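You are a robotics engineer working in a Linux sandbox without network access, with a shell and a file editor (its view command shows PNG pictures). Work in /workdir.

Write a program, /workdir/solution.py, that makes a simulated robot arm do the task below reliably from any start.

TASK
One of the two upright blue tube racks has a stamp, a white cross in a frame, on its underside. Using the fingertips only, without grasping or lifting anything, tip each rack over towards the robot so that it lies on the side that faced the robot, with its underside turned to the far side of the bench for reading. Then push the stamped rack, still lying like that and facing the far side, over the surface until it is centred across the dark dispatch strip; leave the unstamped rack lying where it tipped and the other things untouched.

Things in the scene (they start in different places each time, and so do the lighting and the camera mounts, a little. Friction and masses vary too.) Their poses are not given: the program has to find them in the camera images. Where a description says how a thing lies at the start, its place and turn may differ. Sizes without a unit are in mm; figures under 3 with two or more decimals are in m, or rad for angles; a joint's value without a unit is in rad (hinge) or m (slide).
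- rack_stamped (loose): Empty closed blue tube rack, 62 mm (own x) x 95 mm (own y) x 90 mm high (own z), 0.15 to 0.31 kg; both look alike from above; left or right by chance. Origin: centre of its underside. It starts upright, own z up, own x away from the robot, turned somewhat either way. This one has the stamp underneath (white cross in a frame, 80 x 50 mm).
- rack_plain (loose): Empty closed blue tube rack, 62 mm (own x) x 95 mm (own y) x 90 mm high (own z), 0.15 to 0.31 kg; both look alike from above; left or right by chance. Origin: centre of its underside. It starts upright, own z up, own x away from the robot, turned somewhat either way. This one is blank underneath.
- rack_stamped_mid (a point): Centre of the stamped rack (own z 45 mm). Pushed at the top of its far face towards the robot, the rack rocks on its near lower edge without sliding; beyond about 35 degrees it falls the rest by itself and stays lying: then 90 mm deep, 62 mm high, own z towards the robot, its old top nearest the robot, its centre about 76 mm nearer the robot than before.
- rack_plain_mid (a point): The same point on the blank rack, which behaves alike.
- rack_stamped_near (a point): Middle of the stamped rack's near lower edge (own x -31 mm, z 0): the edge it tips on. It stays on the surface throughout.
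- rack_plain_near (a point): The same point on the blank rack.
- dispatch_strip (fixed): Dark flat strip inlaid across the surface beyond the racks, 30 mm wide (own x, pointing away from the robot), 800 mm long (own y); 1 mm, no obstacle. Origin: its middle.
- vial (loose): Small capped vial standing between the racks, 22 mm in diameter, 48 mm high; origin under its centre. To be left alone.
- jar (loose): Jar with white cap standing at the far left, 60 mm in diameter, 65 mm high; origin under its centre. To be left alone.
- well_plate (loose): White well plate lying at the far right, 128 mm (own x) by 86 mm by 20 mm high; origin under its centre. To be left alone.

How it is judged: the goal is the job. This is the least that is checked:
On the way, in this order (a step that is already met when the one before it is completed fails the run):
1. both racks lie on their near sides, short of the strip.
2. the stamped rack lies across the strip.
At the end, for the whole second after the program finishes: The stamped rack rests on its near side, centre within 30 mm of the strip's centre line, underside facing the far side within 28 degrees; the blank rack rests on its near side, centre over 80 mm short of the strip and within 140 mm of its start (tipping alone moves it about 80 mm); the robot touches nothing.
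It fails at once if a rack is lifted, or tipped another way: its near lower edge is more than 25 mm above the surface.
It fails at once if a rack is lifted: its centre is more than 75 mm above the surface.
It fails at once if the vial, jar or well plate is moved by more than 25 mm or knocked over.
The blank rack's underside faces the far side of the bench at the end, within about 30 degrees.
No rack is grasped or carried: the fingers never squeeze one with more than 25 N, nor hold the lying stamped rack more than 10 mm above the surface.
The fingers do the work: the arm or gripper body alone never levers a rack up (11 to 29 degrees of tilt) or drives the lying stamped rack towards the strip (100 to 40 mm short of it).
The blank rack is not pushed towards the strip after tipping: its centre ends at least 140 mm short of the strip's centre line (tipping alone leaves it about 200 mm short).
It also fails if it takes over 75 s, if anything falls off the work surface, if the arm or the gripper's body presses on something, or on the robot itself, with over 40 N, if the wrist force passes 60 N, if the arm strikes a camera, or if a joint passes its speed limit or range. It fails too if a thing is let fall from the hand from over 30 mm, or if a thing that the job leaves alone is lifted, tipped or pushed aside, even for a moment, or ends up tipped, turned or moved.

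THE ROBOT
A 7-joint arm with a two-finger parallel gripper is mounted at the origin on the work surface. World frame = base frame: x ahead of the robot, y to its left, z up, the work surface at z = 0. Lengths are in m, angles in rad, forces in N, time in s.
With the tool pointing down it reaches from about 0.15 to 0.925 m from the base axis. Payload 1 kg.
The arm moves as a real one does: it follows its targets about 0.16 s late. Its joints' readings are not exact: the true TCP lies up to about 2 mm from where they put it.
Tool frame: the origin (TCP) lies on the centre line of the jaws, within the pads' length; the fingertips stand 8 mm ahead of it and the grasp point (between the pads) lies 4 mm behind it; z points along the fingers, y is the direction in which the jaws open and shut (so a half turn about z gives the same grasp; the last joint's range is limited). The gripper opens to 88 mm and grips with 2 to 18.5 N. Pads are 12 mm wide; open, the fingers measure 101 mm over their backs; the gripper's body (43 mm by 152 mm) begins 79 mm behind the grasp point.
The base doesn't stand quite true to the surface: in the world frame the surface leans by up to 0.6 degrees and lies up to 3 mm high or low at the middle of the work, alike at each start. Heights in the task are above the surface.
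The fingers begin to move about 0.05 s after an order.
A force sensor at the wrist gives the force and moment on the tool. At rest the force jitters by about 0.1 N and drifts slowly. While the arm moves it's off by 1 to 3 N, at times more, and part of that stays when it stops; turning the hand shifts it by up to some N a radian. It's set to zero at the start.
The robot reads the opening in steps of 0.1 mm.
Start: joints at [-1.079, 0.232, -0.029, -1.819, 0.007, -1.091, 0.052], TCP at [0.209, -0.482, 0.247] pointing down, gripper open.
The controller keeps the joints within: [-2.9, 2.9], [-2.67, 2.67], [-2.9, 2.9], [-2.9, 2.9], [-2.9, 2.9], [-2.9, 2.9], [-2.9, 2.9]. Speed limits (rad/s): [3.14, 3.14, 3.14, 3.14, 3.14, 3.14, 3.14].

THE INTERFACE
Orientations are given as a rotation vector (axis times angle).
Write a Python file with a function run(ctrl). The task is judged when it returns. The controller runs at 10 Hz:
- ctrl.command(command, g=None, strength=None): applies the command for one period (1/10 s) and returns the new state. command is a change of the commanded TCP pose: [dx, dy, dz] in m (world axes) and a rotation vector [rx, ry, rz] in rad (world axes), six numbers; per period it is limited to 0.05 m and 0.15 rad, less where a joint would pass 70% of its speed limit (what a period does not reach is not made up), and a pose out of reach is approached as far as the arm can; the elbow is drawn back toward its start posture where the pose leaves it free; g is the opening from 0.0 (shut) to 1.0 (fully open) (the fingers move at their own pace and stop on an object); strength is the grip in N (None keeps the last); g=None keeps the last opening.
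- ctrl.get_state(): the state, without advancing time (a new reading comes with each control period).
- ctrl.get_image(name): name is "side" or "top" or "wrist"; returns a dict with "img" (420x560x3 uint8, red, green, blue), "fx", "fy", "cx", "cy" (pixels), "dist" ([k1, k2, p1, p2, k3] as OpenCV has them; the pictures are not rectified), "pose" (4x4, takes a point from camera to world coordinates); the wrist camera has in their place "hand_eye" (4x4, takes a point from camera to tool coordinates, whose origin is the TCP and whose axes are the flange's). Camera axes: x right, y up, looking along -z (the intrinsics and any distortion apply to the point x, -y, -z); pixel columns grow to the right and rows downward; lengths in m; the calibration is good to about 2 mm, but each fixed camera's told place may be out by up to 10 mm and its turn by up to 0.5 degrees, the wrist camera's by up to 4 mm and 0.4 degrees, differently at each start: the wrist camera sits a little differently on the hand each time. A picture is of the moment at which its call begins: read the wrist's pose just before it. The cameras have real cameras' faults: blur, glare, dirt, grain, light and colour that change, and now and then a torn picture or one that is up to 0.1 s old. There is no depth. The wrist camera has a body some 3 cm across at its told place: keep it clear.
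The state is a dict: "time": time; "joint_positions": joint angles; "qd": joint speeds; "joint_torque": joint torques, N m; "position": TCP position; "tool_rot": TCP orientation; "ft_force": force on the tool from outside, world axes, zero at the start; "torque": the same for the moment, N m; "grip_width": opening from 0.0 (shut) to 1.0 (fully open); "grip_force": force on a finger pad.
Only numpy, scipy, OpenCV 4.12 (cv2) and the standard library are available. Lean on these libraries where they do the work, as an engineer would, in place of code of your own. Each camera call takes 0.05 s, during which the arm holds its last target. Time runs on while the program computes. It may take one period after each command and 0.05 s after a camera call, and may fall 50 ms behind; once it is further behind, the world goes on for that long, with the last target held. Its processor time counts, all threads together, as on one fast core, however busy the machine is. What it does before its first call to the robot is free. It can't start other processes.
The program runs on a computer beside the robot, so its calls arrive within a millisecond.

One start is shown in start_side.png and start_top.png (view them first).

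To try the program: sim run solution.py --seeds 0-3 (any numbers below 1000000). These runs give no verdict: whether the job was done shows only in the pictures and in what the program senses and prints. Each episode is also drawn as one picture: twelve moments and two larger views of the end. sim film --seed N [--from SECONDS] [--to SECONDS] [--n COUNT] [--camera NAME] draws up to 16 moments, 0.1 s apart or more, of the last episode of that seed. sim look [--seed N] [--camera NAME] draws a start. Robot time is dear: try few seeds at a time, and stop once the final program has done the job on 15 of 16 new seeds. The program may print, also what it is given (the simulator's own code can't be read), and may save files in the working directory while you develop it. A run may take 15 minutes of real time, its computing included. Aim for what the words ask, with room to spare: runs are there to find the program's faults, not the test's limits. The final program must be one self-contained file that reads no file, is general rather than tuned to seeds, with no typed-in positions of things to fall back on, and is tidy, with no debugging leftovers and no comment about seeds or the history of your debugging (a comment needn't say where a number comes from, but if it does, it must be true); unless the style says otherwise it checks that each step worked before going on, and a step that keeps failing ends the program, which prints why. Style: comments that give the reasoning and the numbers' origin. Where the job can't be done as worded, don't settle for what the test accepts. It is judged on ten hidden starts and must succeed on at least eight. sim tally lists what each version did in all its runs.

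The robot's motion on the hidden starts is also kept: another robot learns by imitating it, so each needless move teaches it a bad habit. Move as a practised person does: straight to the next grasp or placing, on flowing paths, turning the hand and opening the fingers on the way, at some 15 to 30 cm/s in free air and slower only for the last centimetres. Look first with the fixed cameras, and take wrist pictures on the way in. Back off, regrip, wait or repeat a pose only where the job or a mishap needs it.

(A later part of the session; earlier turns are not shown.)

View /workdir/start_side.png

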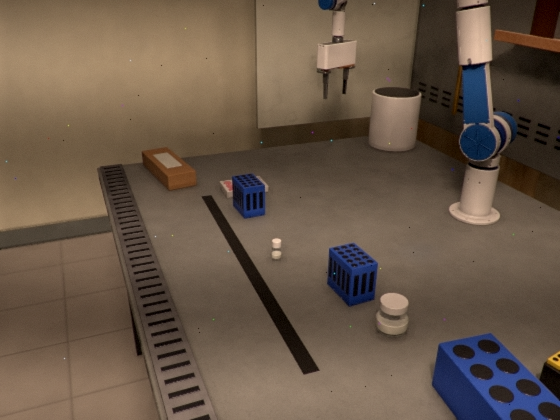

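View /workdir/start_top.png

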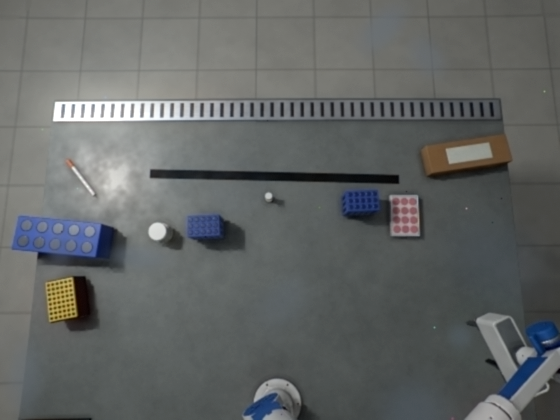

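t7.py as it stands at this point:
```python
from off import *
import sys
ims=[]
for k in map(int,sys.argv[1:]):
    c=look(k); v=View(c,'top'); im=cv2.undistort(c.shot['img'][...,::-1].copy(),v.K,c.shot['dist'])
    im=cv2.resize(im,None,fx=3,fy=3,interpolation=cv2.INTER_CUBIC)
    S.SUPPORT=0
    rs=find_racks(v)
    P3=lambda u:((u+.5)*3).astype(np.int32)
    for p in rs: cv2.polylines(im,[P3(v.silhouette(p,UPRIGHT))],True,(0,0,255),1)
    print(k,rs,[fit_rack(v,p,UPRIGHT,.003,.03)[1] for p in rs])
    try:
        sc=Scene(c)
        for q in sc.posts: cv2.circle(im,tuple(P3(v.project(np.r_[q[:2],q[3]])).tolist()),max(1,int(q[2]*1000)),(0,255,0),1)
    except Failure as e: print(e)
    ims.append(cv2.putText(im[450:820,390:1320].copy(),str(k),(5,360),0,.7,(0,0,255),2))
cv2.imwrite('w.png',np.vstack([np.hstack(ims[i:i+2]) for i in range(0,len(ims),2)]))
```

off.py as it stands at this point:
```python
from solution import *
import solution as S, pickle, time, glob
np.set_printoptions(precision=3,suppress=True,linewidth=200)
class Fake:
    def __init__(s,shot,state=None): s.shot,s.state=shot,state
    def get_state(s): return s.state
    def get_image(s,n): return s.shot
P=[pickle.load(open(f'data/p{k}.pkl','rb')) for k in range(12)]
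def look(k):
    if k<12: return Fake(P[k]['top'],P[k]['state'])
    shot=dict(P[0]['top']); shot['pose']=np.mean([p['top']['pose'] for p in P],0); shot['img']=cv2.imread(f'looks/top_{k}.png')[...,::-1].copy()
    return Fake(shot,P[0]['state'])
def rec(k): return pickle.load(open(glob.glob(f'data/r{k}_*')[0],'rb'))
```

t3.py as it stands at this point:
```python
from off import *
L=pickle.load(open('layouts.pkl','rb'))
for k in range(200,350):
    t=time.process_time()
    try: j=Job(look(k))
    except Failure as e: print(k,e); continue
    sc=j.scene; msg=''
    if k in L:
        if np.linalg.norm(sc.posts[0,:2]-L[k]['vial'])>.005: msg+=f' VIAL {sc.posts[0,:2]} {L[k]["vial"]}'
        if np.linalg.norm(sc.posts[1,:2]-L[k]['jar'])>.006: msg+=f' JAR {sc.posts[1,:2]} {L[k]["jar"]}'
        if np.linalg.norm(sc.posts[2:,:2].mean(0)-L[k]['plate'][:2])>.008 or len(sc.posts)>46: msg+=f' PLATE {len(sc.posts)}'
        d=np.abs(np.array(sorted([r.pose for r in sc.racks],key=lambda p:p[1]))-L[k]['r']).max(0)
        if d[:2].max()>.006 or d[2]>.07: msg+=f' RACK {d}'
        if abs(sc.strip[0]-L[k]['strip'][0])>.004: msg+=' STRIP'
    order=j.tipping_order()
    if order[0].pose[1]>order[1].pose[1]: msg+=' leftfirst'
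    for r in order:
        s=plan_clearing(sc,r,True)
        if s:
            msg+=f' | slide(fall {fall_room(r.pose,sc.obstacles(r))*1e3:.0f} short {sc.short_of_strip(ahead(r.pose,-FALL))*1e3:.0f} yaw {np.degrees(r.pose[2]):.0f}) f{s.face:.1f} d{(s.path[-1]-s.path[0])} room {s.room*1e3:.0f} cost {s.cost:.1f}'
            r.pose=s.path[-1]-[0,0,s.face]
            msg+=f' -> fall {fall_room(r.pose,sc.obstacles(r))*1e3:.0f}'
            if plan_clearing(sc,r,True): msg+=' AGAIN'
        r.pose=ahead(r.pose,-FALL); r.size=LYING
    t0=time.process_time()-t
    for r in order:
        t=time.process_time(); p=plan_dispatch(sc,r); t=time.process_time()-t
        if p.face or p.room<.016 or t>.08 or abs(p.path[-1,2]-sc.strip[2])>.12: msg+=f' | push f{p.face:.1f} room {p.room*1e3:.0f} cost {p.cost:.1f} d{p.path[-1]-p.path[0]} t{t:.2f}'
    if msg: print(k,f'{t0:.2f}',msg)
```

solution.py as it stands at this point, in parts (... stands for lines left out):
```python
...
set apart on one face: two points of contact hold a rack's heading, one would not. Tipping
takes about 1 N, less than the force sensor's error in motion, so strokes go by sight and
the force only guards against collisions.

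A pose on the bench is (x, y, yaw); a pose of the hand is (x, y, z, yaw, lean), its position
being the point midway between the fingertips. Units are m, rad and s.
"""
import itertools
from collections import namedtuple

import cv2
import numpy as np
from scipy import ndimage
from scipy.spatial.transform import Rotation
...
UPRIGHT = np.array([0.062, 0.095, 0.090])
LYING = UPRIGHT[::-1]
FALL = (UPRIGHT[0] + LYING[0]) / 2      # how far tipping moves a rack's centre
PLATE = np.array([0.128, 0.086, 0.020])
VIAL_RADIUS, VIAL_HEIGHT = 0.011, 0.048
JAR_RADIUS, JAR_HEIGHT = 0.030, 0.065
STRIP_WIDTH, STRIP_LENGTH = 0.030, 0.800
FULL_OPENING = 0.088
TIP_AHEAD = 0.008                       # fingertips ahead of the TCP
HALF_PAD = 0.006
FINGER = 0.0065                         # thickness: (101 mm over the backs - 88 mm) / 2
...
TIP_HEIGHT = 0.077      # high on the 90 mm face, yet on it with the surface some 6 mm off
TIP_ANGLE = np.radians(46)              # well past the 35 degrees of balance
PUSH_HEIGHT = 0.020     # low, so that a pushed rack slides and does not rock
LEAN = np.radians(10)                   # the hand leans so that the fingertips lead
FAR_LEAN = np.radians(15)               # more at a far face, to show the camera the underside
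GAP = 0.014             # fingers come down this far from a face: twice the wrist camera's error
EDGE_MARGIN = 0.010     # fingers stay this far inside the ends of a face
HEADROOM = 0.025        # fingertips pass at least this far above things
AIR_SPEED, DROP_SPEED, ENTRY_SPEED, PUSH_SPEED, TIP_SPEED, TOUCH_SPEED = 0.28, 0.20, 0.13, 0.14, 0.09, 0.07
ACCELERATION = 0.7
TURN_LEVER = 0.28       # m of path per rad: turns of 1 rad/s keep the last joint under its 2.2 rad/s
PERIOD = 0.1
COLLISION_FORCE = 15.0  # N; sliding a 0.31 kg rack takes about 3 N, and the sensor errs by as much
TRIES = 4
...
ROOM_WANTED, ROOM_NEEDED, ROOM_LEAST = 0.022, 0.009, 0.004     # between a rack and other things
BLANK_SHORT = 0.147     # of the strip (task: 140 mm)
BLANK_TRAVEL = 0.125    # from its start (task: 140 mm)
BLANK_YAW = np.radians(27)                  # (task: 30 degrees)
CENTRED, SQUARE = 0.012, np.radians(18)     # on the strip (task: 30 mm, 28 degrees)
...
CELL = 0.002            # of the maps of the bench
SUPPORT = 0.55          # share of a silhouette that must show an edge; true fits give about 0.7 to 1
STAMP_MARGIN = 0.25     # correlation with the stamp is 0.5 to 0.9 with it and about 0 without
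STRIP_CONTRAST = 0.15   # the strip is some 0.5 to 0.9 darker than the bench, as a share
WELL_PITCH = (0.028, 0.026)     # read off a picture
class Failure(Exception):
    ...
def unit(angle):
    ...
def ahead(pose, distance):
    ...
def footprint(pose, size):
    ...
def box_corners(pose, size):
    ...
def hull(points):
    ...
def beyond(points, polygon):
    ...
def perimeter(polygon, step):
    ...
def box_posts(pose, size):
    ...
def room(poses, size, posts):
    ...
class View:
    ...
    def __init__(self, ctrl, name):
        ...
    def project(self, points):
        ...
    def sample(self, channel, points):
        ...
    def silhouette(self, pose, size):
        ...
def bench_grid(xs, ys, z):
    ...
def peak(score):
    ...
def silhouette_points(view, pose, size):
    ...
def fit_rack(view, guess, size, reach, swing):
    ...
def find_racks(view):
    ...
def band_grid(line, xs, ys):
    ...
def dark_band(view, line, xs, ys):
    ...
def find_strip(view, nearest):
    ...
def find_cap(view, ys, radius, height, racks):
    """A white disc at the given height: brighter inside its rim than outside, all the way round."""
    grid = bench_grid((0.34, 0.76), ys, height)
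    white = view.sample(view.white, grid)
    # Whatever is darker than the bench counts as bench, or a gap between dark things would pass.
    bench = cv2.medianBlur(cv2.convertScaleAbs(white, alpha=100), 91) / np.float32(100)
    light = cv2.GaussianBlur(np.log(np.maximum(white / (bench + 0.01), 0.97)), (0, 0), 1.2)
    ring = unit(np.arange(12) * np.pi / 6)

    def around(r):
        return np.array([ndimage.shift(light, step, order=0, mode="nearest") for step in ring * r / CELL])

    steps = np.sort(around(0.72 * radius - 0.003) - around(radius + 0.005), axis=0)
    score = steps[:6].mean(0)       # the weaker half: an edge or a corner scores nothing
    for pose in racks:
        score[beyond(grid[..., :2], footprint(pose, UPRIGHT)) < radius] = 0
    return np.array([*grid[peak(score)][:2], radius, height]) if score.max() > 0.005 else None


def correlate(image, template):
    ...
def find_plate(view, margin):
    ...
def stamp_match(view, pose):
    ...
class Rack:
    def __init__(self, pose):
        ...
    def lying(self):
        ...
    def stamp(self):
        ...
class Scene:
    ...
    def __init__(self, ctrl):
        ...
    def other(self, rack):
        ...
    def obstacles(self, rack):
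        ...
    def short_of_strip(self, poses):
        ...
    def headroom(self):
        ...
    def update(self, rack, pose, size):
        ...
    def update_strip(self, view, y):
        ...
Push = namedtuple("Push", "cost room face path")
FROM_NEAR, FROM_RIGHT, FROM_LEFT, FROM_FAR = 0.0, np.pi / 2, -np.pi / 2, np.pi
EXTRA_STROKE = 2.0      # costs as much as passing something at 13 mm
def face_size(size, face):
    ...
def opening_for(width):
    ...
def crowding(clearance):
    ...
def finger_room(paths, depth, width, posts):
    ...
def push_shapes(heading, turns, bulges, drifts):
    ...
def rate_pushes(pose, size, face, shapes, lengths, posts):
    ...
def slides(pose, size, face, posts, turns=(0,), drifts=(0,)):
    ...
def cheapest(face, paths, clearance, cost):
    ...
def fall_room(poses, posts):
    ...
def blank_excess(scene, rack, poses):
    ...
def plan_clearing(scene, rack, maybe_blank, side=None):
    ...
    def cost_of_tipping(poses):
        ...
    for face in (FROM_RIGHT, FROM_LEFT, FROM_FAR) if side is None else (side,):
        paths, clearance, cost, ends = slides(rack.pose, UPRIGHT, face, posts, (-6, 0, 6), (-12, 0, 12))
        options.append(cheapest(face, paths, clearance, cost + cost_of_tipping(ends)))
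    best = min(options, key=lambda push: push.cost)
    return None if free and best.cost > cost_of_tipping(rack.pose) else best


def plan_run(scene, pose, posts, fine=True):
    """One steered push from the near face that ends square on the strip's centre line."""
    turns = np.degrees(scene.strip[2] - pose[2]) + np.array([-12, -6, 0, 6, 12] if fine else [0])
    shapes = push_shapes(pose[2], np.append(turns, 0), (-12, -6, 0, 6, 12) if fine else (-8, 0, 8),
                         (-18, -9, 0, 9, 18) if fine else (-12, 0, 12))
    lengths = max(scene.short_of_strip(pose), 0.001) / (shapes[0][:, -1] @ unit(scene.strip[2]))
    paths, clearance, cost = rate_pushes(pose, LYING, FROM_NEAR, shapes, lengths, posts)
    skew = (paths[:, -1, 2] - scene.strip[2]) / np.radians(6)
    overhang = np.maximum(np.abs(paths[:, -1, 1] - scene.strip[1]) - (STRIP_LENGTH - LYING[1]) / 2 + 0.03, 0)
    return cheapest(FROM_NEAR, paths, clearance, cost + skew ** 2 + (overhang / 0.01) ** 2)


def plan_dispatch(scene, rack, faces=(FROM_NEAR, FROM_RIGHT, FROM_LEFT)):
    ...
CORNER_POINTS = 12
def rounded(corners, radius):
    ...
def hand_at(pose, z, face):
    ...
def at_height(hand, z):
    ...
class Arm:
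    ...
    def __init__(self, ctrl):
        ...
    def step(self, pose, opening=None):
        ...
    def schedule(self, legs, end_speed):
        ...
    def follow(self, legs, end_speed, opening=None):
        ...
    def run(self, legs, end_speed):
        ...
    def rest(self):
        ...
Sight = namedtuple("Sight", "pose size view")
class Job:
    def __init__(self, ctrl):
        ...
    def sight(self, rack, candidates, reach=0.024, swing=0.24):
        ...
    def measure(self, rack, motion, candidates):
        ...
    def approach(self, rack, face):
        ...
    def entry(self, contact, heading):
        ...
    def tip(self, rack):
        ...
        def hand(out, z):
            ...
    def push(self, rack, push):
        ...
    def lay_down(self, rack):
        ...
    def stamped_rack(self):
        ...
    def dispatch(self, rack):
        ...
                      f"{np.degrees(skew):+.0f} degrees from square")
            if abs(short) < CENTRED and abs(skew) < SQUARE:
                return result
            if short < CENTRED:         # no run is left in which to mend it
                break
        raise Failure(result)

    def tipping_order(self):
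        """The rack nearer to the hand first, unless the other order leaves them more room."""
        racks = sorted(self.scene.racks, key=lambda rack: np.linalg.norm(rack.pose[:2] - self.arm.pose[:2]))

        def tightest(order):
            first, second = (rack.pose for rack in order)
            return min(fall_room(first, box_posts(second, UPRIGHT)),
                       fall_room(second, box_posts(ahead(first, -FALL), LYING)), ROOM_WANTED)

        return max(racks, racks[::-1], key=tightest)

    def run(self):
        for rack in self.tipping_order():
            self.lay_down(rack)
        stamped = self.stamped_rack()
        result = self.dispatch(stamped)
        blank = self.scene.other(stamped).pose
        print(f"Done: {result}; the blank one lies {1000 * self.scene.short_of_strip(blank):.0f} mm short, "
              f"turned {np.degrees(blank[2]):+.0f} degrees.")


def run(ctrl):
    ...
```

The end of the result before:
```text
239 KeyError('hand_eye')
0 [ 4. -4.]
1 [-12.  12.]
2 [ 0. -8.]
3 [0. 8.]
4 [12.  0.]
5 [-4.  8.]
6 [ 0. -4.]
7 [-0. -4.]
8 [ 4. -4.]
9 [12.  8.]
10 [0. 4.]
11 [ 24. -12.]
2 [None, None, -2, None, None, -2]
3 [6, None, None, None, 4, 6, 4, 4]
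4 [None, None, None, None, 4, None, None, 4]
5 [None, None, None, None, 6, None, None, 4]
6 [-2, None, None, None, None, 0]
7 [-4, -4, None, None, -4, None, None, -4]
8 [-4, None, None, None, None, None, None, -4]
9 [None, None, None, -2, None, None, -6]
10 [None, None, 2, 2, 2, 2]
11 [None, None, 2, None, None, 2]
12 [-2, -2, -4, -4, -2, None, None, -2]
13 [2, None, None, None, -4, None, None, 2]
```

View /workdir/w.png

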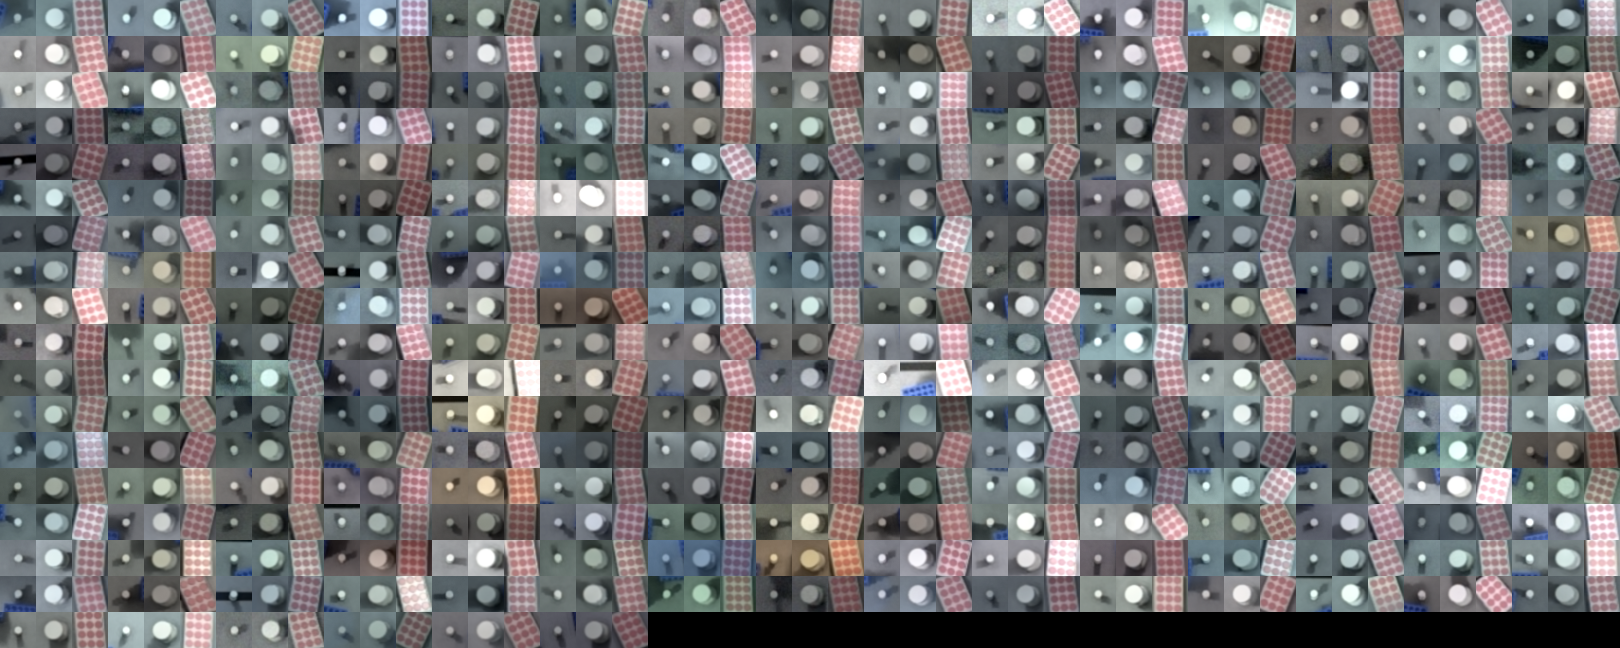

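```bash
cd /workdir; sim run solution.py --seeds 239,285,328 2>&1 | grep -v printed
```

```text
seed 239: ran (14.67 s, 0.07 s of it while the program computed)
  peaks (forces smoothed over 0.04 s; joint_speed as a share of its limit): {'wrist_N': 5.55, 'joint_speed': 0.32}
    Done: the stamped rack lies +0 mm short of the strip's centre line, -4 degrees from square; the blank one lies 216 mm short, turned -21 degrees.
seed 285: ran (18.19 s, 0.09 s of it while the program computed)
  peaks (forces smoothed over 0.04 s; joint_speed as a share of its limit): {'wrist_N': 2.95, 'joint_speed': 0.16}
    Done: the stamped rack lies +2 mm short of the strip's centre line, +0 degrees from square; the blank one lies 204 mm short, turned +19 degrees.
seed 328: ran (20.07 s, 0.12 s of it while the program computed)
  peaks (forces smoothed over 0.04 s; joint_speed as a share of its limit): {'wrist_N': 5.03, 'joint_speed': 0.51}
    Done: the stamped rack lies -1 mm short of the strip's centre line, +1 degrees from square; the blank one lies 253 mm short, turned +5 degrees.
seed 239 drawn, picture: /workdir/pics/film_30_239.png
seed 285 drawn, picture: /workdir/pics/film_30_285.png
seed 328 drawn, picture: /workdir/pics/film_30_328.png
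3 run
```

```bash
cd /workdir; sim run solution.py --seeds 5000-5007 2>&1 | grep -v printed; sim tally
```

View /workdir/pics/film_30_328.png

```text
seed 5000: ran (27.92 s, 0.12 s of it while the program computed)
  peaks (forces smoothed over 0.04 s; joint_speed as a share of its limit): {'wrist_N': 3.25, 'joint_speed': 0.41}
    Done: the stamped rack lies +4 mm short of the strip's centre line, -0 degrees from square; the blank one lies 239 mm short, turned -3 degrees.
seed 5001: ran (15.97 s, 0.12 s of it while the program computed)
  peaks (forces smoothed over 0.04 s; joint_speed as a share of its limit): {'wrist_N': 3.62, 'joint_speed': 0.32}
    Done: the stamped rack lies +1 mm short of the strip's centre line, -0 degrees from square; the blank one lies 227 mm short, turned -7 degrees.
seed 5002: ran (14.44 s, 0.09 s of it while the program computed)
  peaks (forces smoothed over 0.04 s; joint_speed as a share of its limit): {'wrist_N': 3.91, 'joint_speed': 0.31}
    Done: the stamped rack lies +0 mm short of the strip's centre line, -0 degrees from square; the blank one lies 190 mm short, turned -1 degrees.
seed 5003: ran (14.47 s, 0.12 s of it while the program computed)
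  peaks (forces smoothed over 0.04 s; joint_speed as a share of its limit): {'wrist_N': 3.89, 'joint_speed': 0.31}
    Done: the stamped rack lies +0 mm short of the strip's centre line, -1 degrees from square; the blank one lies 193 mm short, turned +2 degrees.
seed 5004: ran (21.24 s, 0.09 s of it while the program computed)
  peaks (forces smoothed over 0.04 s; joint_speed as a share of its limit): {'wrist_N': 6.61, 'joint_speed': 0.42}
    Done: the stamped rack lies +6 mm short of the strip's centre line, +1 degrees from square; the blank one lies 315 mm short, turned +15 degrees.
seed 5005: ran (16.34 s, 0.09 s of it while the program computed)
  peaks (forces smoothed over 0.04 s; joint_speed as a share of its limit): {'wrist_N': 6.59, 'joint_speed': 0.19}
    Done: the stamped rack lies -1 mm short of the strip's centre line, +0 degrees from square; the blank one lies 165 mm short, turned -6 degrees.
seed 5006: ran (4.28 s, 0.08 s of it while the program computed)
  peaks (forces smoothed over 0.04 s; joint_speed as a share of its limit): {'wrist_N': 0.58, 'joint_speed': 0.3}
    Stopped: there is no way to slide the rack without touching something.
seed 5007: ran (15.94 s, 0.09 s of it while the program computed)
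  peaks (forces smoothed over 0.04 s; joint_speed as a share of its limit): {'wrist_N': 5.33, 'joint_speed': 0.31}
    Done: the stamped rack lies +0 mm short of the strip's centre line, +0 degrees from square; the blank one lies 261 mm short, turned +15 degrees.
seed 5000 drawn, picture: /workdir/pics/film_38_5000.png
seed 5001 drawn, picture: /workdir/pics/film_38_5001.png
seed 5002 drawn, picture: /workdir/pics/film_38_5002.png
seed 5003 drawn, picture: /workdir/pics/film_38_5003.png
seed 5004 drawn, picture: /workdir/pics/film_38_5004.png
seed 5005 drawn, picture: /workdir/pics/film_38_5005.png
seed 5006 drawn, picture: /workdir/pics/film_38_5006.png
seed 5007 drawn, picture: /workdir/pics/film_38_5007.png
8 run
version 1, probe.py: 12 runs, on seeds 0-11; peak wrist force 0 N, highest fall 0 mm, largest shift of a thing to be left alone 0 mm
version 2, dev.py: 2 runs, on seeds 1-2; peak wrist force 5 N, highest fall 2 mm, largest shift of a thing to be left alone 0 mm
version 3, dev.py: 12 runs, on seeds 10,117,123-125,134,148,168-169,174,196,198; peak wrist force 5 N, highest fall 2 mm, largest shift of a thing to be left alone 0 mm
version 4, near.py: 1 runs, on seeds 190; peak wrist force 0 N, highest fall 0 mm, largest shift of a thing to be left alone 0 mm
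version 5, solution.py as it stands: 11 runs, on seeds 239,285,328,5000-5007; peak wrist force 7 N, highest fall 3 mm, largest shift of a thing to be left alone 0 mm
```

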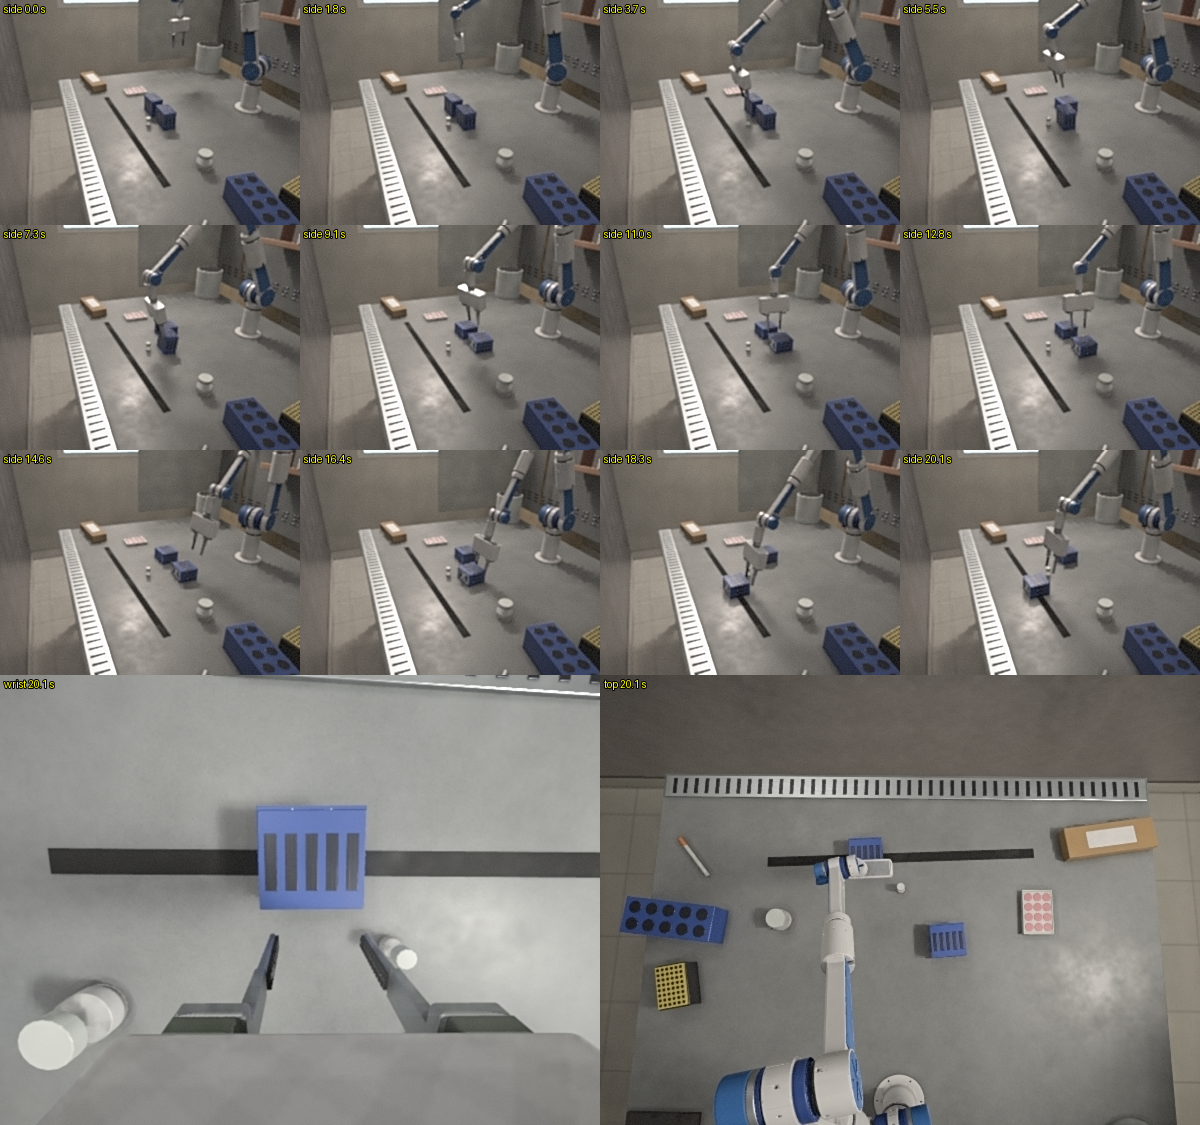

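View /workdir/pics/film_38_5006.png

View /workdir/pics/film_38_5000.png

```bash
cd /workdir; for s in 5000 5004 5006 5005; do f=$(sim look --seed $s --camera top | awk '/picture/{print $2}'); cp $f looks/top_$s.png; done; python3 t7.py 5000 5004 5006 5005; sed 's/range(200,350)/(5000,5004,5006,5005)/' t3.py > t3b.py; python3 t3b.py
```

View /workdir/w.png

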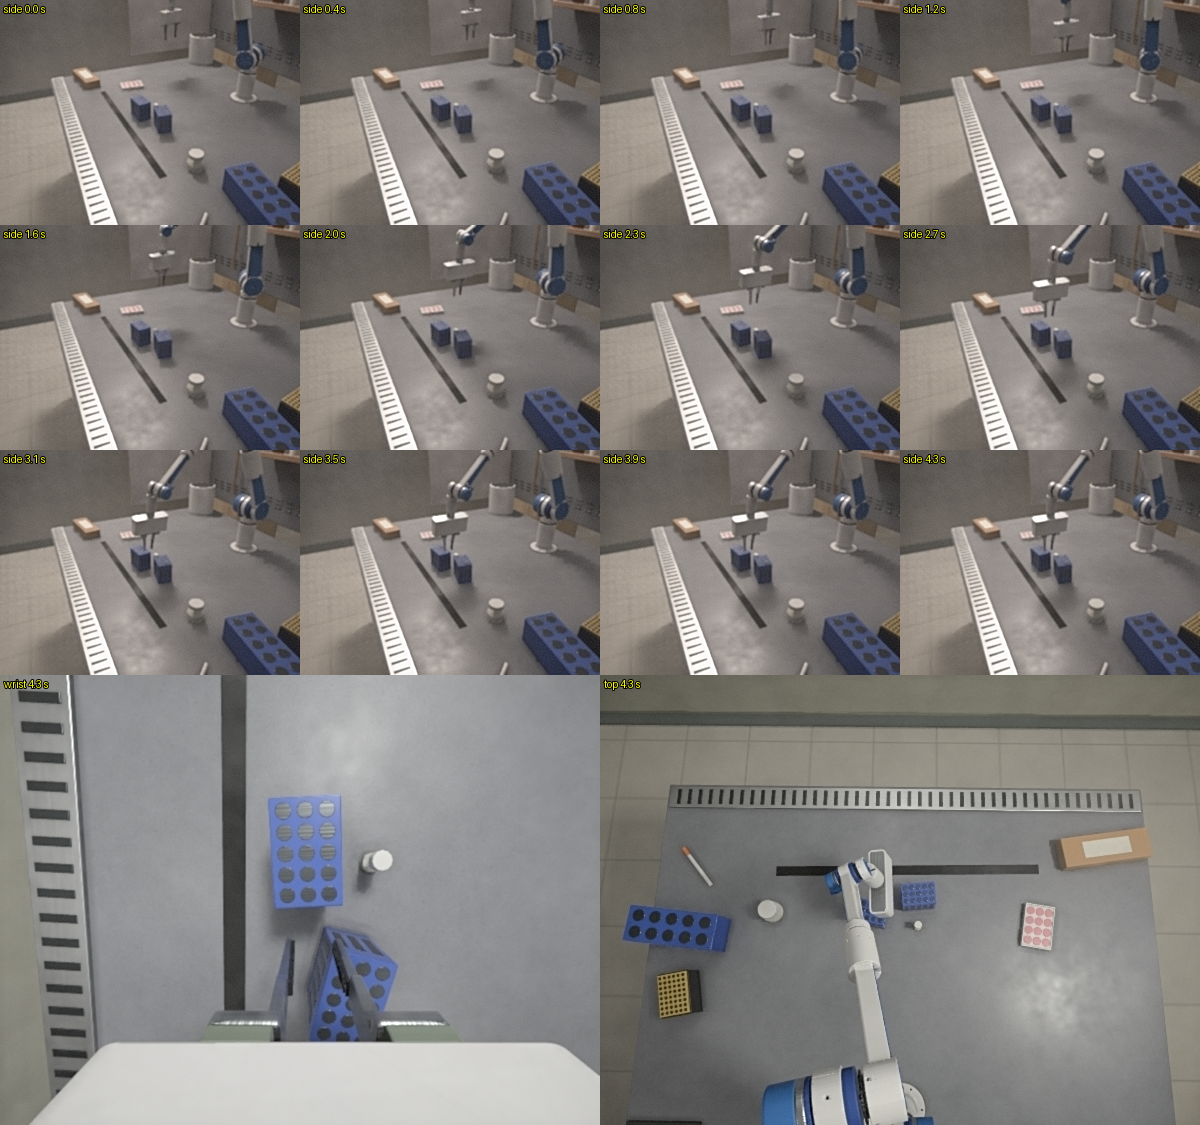

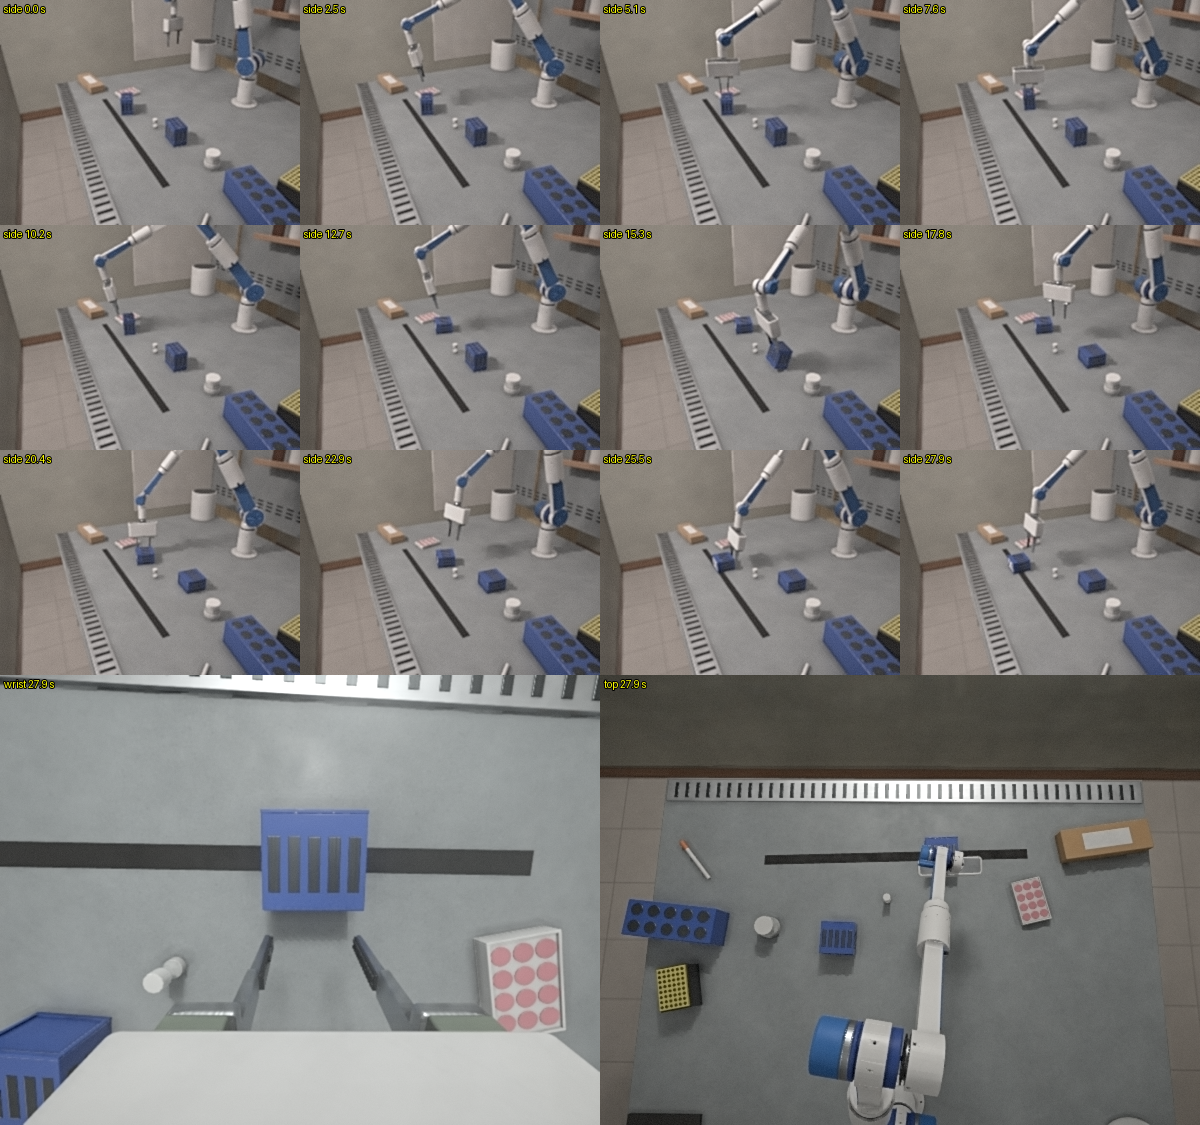

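```text
5000 [array([ 0.529,  0.168, -0.045]), array([ 0.631, -0.184, -0.27 ])] [np.float64(1.0), np.float64(0.8928571428571429)]
5004 [array([0.455, 0.267, 0.28 ]), array([ 0.586, -0.089,  0.29 ])] [np.float64(1.0), np.float64(1.0)]
5006 [array([ 0.571, -0.055,  0.065]), array([ 0.52 ,  0.083, -0.205])] [np.float64(1.0), np.float64(1.0)]
5005 [array([ 0.599,  0.175, -0.075]), array([ 0.499, -0.264, -0.315])] [np.float64(1.0), np.float64(1.0)]
5000 0.20  | slide(fall 0 short 150 yaw -15) f3.1 d[-0.04   0.     0.105] room 9 cost 8.6 -> fall 42
5004 0.14  | slide(fall 5 short 323 yaw 16) f-1.6 d[ 0.006 -0.019  0.   ] room 25 cost 1.0 -> fall 25
5006 0.14  | slide(fall -49 short 166 yaw 4) f-1.6 d[ 0.005 -0.08   0.   ] room 1 cost 13.5 -> fall 24
```

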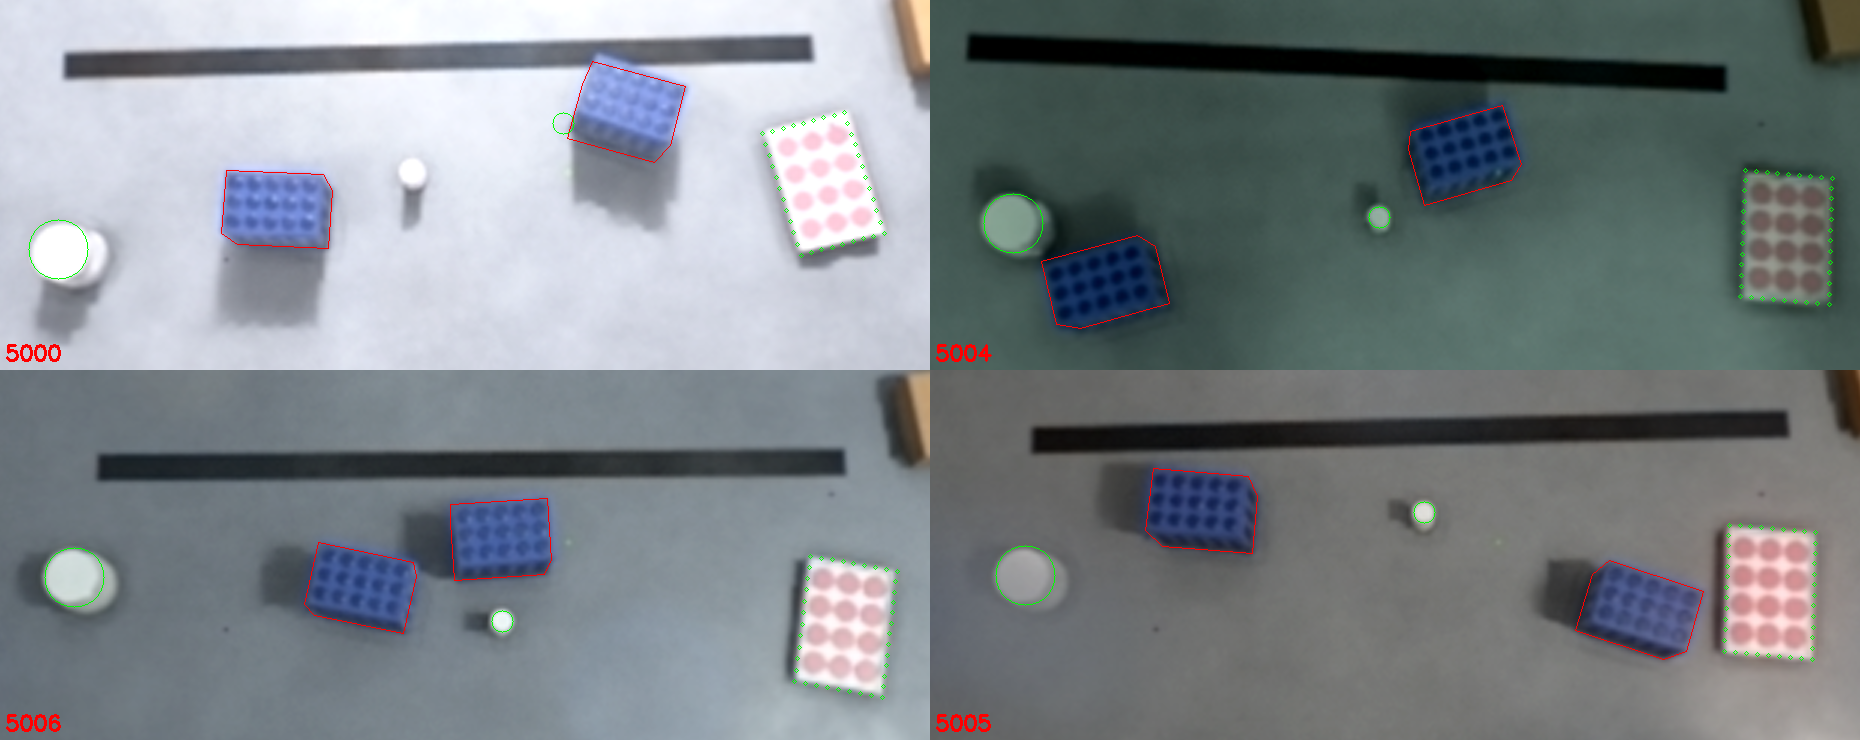

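```bash
cd /workdir; export OMP_NUM_THREADS=1 OPENBLAS_NUM_THREADS=1; for s in $(seq 350 499); do f=$(sim look --seed $s --camera top | awk '/picture/{print $2}'); cp $f looks/top_$s.png; done
cat > t15.py <<'E'
from off import *
ks=list(range(12))+list(range(100,500))+[5000,5004,5005,5006]
def maps(v,raw,ys,radius,height,racks):
    grid=bench_grid((.34,.76),ys,height); out={}
    ex=np.zeros(grid.shape[:2],bool)
    for p in racks: ex|=(beyond(grid[...,:2],footprint(p,UPRIGHT))<radius+.008)|(beyond(v.project(grid),v.silhouette(p,UPRIGHT))<2)
    ring=unit(np.arange(12)*np.pi/6)
    for cn,ch in (('clip',v.white),('raw',raw)):
        w=v.sample(ch,grid); b=cv2.medianBlur(cv2.convertScaleAbs(w,alpha=100),91)/np.float32(100)
        for fl in (.97,.9,.8,.6):
            L=cv2.GaussianBlur(np.log(np.maximum(w/(b+.01),fl)),(0,0),1.2)
            ar=lambda r:np.array([ndimage.shift(L,s,order=0,mode='nearest') for s in ring*r/CELL])
            st=np.sort(ar(.72*radius-.003)-ar(radius+.005),axis=0)
            for n in (3,6):
                sc=st[:n].mean(0); sc[ex]=0; out[cn,fl,n]=sc
    return grid,out
R={}
for k in ks:
    c=look(k); v=View(c,'top'); racks=find_racks(v)
    if len(racks)<2: print(k,'racks'); continue
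    img=cv2.undistort(cv2.medianBlur(c.shot['img'],3),v.K,c.shot['dist']); light=np.median(img[::6,::6].reshape(-1,3),axis=0).astype(np.float32)+1
    raw=(img/light)[...,:2].min(-1)
    for name,a in (('vial',((-.2,.2),.011,.048)),('jar',((.2,.52),.03,.065))):
        g,o=maps(v,raw,*a,racks); pos=np.array([g[peak(s)][:2] for s in o.values()]); t=pos[np.argmin(np.linalg.norm(pos[:,None]-pos,axis=2).sum(1))]
        d=np.linalg.norm(g[...,:2]-t,axis=-1)
        for key,s in o.items(): R.setdefault((name,key),[]).append((s[d<.012].max()/max(s[d>.035].max(),1e-3),s[d<.012].max(),k))
for key,l in R.items():
    l.sort(); print(key,[(k,round(float(r),2)) for r,s,k in l[:5]],round(float(min(s for r,s,k in l)),3))
E
python3 t15.py
```

```text
('vial', ('clip', 0.97, 3)) [(239, 1.25), (307, 2.21), (470, 2.37), (256, 2.68), (247, 2.88)] 0.063
('vial', ('clip', 0.97, 6)) [(239, 0.78), (307, 1.77), (243, 1.86), (112, 1.86), (201, 1.91)] 0.068
('vial', ('clip', 0.9, 3)) [(239, 1.35), (307, 2.28), (299, 2.48), (256, 2.72), (243, 2.72)] 0.064
('vial', ('clip', 0.9, 6)) [(239, 0.86), (243, 1.56), (307, 1.73), (112, 1.89), (201, 1.97)] 0.075
('vial', ('clip', 0.8, 3)) [(239, 1.35), (299, 2.04), (307, 2.11), (243, 2.59), (5004, 2.62)] 0.064
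('vial', ('clip', 0.8, 6)) [(239, 0.86), (243, 1.36), (307, 1.64), (305, 1.79), (299, 1.82)] 0.075
('vial', ('clip', 0.6, 3)) [(239, 1.35), (299, 1.92), (307, 2.1), (243, 2.54), (5004, 2.6)] 0.064
('vial', ('clip', 0.6, 6)) [(239, 0.86), (243, 1.03), (459, 1.45), (5000, 1.47), (299, 1.61)] 0.075
('vial', ('raw', 0.97, 3)) [(239, 1.25), (307, 2.21), (470, 2.37), (256, 2.68), (247, 2.88)] 0.064
('vial', ('raw', 0.97, 6)) [(239, 0.78), (307, 1.77), (243, 1.86), (112, 1.86), (201, 1.91)] 0.069
('vial', ('raw', 0.9, 3)) [(239, 1.35), (307, 2.28), (299, 2.48), (256, 2.72), (243, 2.72)] 0.07
('vial', ('raw', 0.9, 6)) [(239, 0.86), (243, 1.56), (307, 1.73), (112, 1.89), (201, 1.97)] 0.076
('vial', ('raw', 0.8, 3)) [(239, 1.35), (299, 2.04), (307, 2.11), (243, 2.59), (5004, 2.62)] 0.07
('vial', ('raw', 0.8, 6)) [(239, 0.86), (243, 1.36), (307, 1.64), (305, 1.79), (299, 1.82)] 0.076
('vial', ('raw', 0.6, 3)) [(239, 1.35), (299, 1.92), (307, 2.1), (243, 2.54), (5004, 2.6)] 0.07
('vial', ('raw', 0.6, 6)) [(239, 0.86), (243, 1.03), (299, 1.61), (459, 1.63), (466, 1.64)] 0.076
('jar', ('clip', 0.97, 3)) [(247, 0.43), (459, 1.04), (239, 1.84), (11, 2.04), (229, 2.11)] 0.012
('jar', ('clip', 0.97, 6)) [(247, 0.54), (459, 0.84), (229, 1.83), (495, 2.09), (239, 2.32)] 0.023
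('jar', ('clip', 0.9, 3)) [(247, 0.86), (459, 1.02), (239, 1.86), (11, 2.06), (229, 2.11)] 0.026
('jar', ('clip', 0.9, 6)) [(459, 0.77), (247, 1.07), (229, 1.67), (495, 2.13), (11, 2.36)] 0.046
('jar', ('clip', 0.8, 3)) [(459, 1.02), (247, 1.16), (239, 1.86), (11, 1.95), (229, 2.11)] 0.036
('jar', ('clip', 0.8, 6)) [(459, 0.65), (229, 1.56), (247, 1.7), (495, 2.09), (118, 2.26)] 0.054
('jar', ('clip', 0.6, 3)) [(459, 1.02), (168, 1.64), (239, 1.75), (247, 1.82), (11, 1.95)] 0.041
('jar', ('clip', 0.6, 6)) [(459, 0.65), (229, 1.54), (495, 2.09), (118, 2.26), (330, 2.36)] 0.054
('jar', ('raw', 0.97, 3)) [(247, 0.43), (459, 1.04), (239, 1.84), (11, 2.04), (229, 2.11)] 0.012
('jar', ('raw', 0.97, 6)) [(247, 0.54), (459, 0.73), (229, 1.83), (495, 2.13), (239, 2.32)] 0.023
('jar', ('raw', 0.9, 3)) [(247, 0.86), (459, 1.02), (239, 1.86), (11, 2.06), (229, 2.11)] 0.026
('jar', ('raw', 0.9, 6)) [(459, 0.77), (247, 1.07), (229, 1.67), (495, 2.18), (11, 2.36)] 0.046
('jar', ('raw', 0.8, 3)) [(459, 1.02), (247, 1.16), (239, 1.86), (11, 1.95), (229, 2.11)] 0.036
('jar', ('raw', 0.8, 6)) [(459, 0.65), (229, 1.56), (247, 1.7), (495, 2.13), (118, 2.26)] 0.054
('jar', ('raw', 0.6, 3)) [(459, 1.02), (168, 1.64), (239, 1.75), (247, 1.82), (11, 1.95)] 0.041
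('jar', ('raw', 0.6, 6)) [(459, 0.65), (229, 1.54), (495, 2.13), (118, 2.26), (330, 2.36)] 0.054
```

```bash
cd /workdir; python3 - <<'E'
s=open('solution.py').read()
def rep(a,b):
    global s
    assert s.count(a)==1,a
    s=s.replace(a,b)
def sect(a,b,new):
    global s
    i=s.index(a); j=s.index(b,i) if b else len(s)
    s=s[:i]+new+s[j:]
rep("# Whatever is darker than the bench counts as bench, or a gap between dark things would pass.","# Darkness counts only down to 0.7 of the bench, or a gap between dark things would pass.")
rep("(bench + 0.01), 0.97)","(bench + 0.01), 0.7)")
rep("steps[:6].mean(0)       # the weaker half","steps[:3].mean(0)       # the weakest quarter")
rep('''        score[beyond(grid[..., :2], footprint(pose, UPRIGHT)) < radius] = 0
''','''        score[beyond(grid[..., :2], footprint(pose, UPRIGHT)) < radius + 0.008] = 0
        score[beyond(view.project(grid), view.silhouette(pose, UPRIGHT)) < 2] = 0
''')
sect('    def tipping_order','    def run(self):\n        for rack','')
rep('for rack in self.tipping_order():','for rack in plan_order(self.scene, self.arm.pose[:2]):')
rep('def plan_run(','''def plan_order(scene, hand):
    """The rack nearer to the hand first, unless tipping the other first makes room that it needs."""
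    def cost(order):
        trial, total = copy.copy(scene), 0
        trial.racks = [copy.copy(rack) for rack in order]
        for rack in trial.racks:
            slide = plan_clearing(trial, rack, maybe_blank=True)
            if slide:
                total += EXTRA_STROKE + slide.cost
                rack.pose = slide.path[-1] - [0, 0, slide.face]
            else:
                total += crowding(fall_room(rack.pose, trial.obstacles(rack)))
            rack.pose, rack.size = ahead(rack.pose, -FALL), LYING
        return total

    racks = sorted(scene.racks, key=lambda rack: np.linalg.norm(rack.pose[:2] - hand))
    return racks if cost(racks) < cost(racks[::-1]) + EXTRA_STROKE / 2 else racks[::-1]


def plan_run(''')
rep('import itertools','import copy\nimport itertools')
open('solution.py','w').write(s)
E
cat > t16.py <<'E'
from off import *
n=ns=0
for k in list(range(12))+list(range(100,500))+[5000,5004,5005,5006]:
    try: j=Job(look(k))
    except Exception as e: print(k,repr(e)); continue
    sc=j.scene; msg=''; order=plan_order(sc,j.arm.pose[:2]); n+=1
    if order[0].pose[1]>order[1].pose[1]: msg+=' leftfirst'
    for r in order:
        for i in range(5):
            s=plan_clearing(sc,r,True)
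            if not s: break
            ns+=1
            if s.room<.012 or i: msg+=f' | slide#{i} f{s.face:.1f} room {s.room*1e3:.0f}'
            r.pose=s.path[-1]-[0,0,s.face]
        if blank_excess(sc,r,r.pose)>0: msg+=f' EXCESS {blank_excess(sc,r,r.pose):.3f}'
        r.pose=ahead(r.pose,-FALL); r.size=LYING
    for r in order:
        p0=r.pose.copy()
        for i in range(5):
            p=plan_dispatch(sc,r)
            if p.room<.009 or i>1 or (not p.face and abs(p.path[-1,2]-sc.strip[2])>.25): msg+=f' | push#{i} f{p.face:.1f} room {p.room*1e3:.0f} skew {p.path[-1,2]-p.face-sc.strip[2]:.2f}'
            r.pose=p.path[-1]-[0,0,p.face]
            if not p.face: break
        r.pose=p0
    if msg: print(k,msg)
print(n,ns)
E
export OMP_NUM_THREADS=1 OPENBLAS_NUM_THREADS=1; python3 t16.py
```

```text
125  | slide#1 f3.1 room 48
224  leftfirst
239 KeyError('hand_eye')
243  | slide#1 f3.1 room 34
247  | slide#0 f-1.6 room 9
314  | push#0 f0.0 room 2 skew 0.00
329  leftfirst
361  | slide#0 f-1.6 room 7
379  | slide#1 f3.1 room 28
470  | push#0 f1.6 room 2 skew -0.01 | push#1 f0.0 room -2 skew 0.00
479  leftfirst
5006  leftfirst
415 80
```

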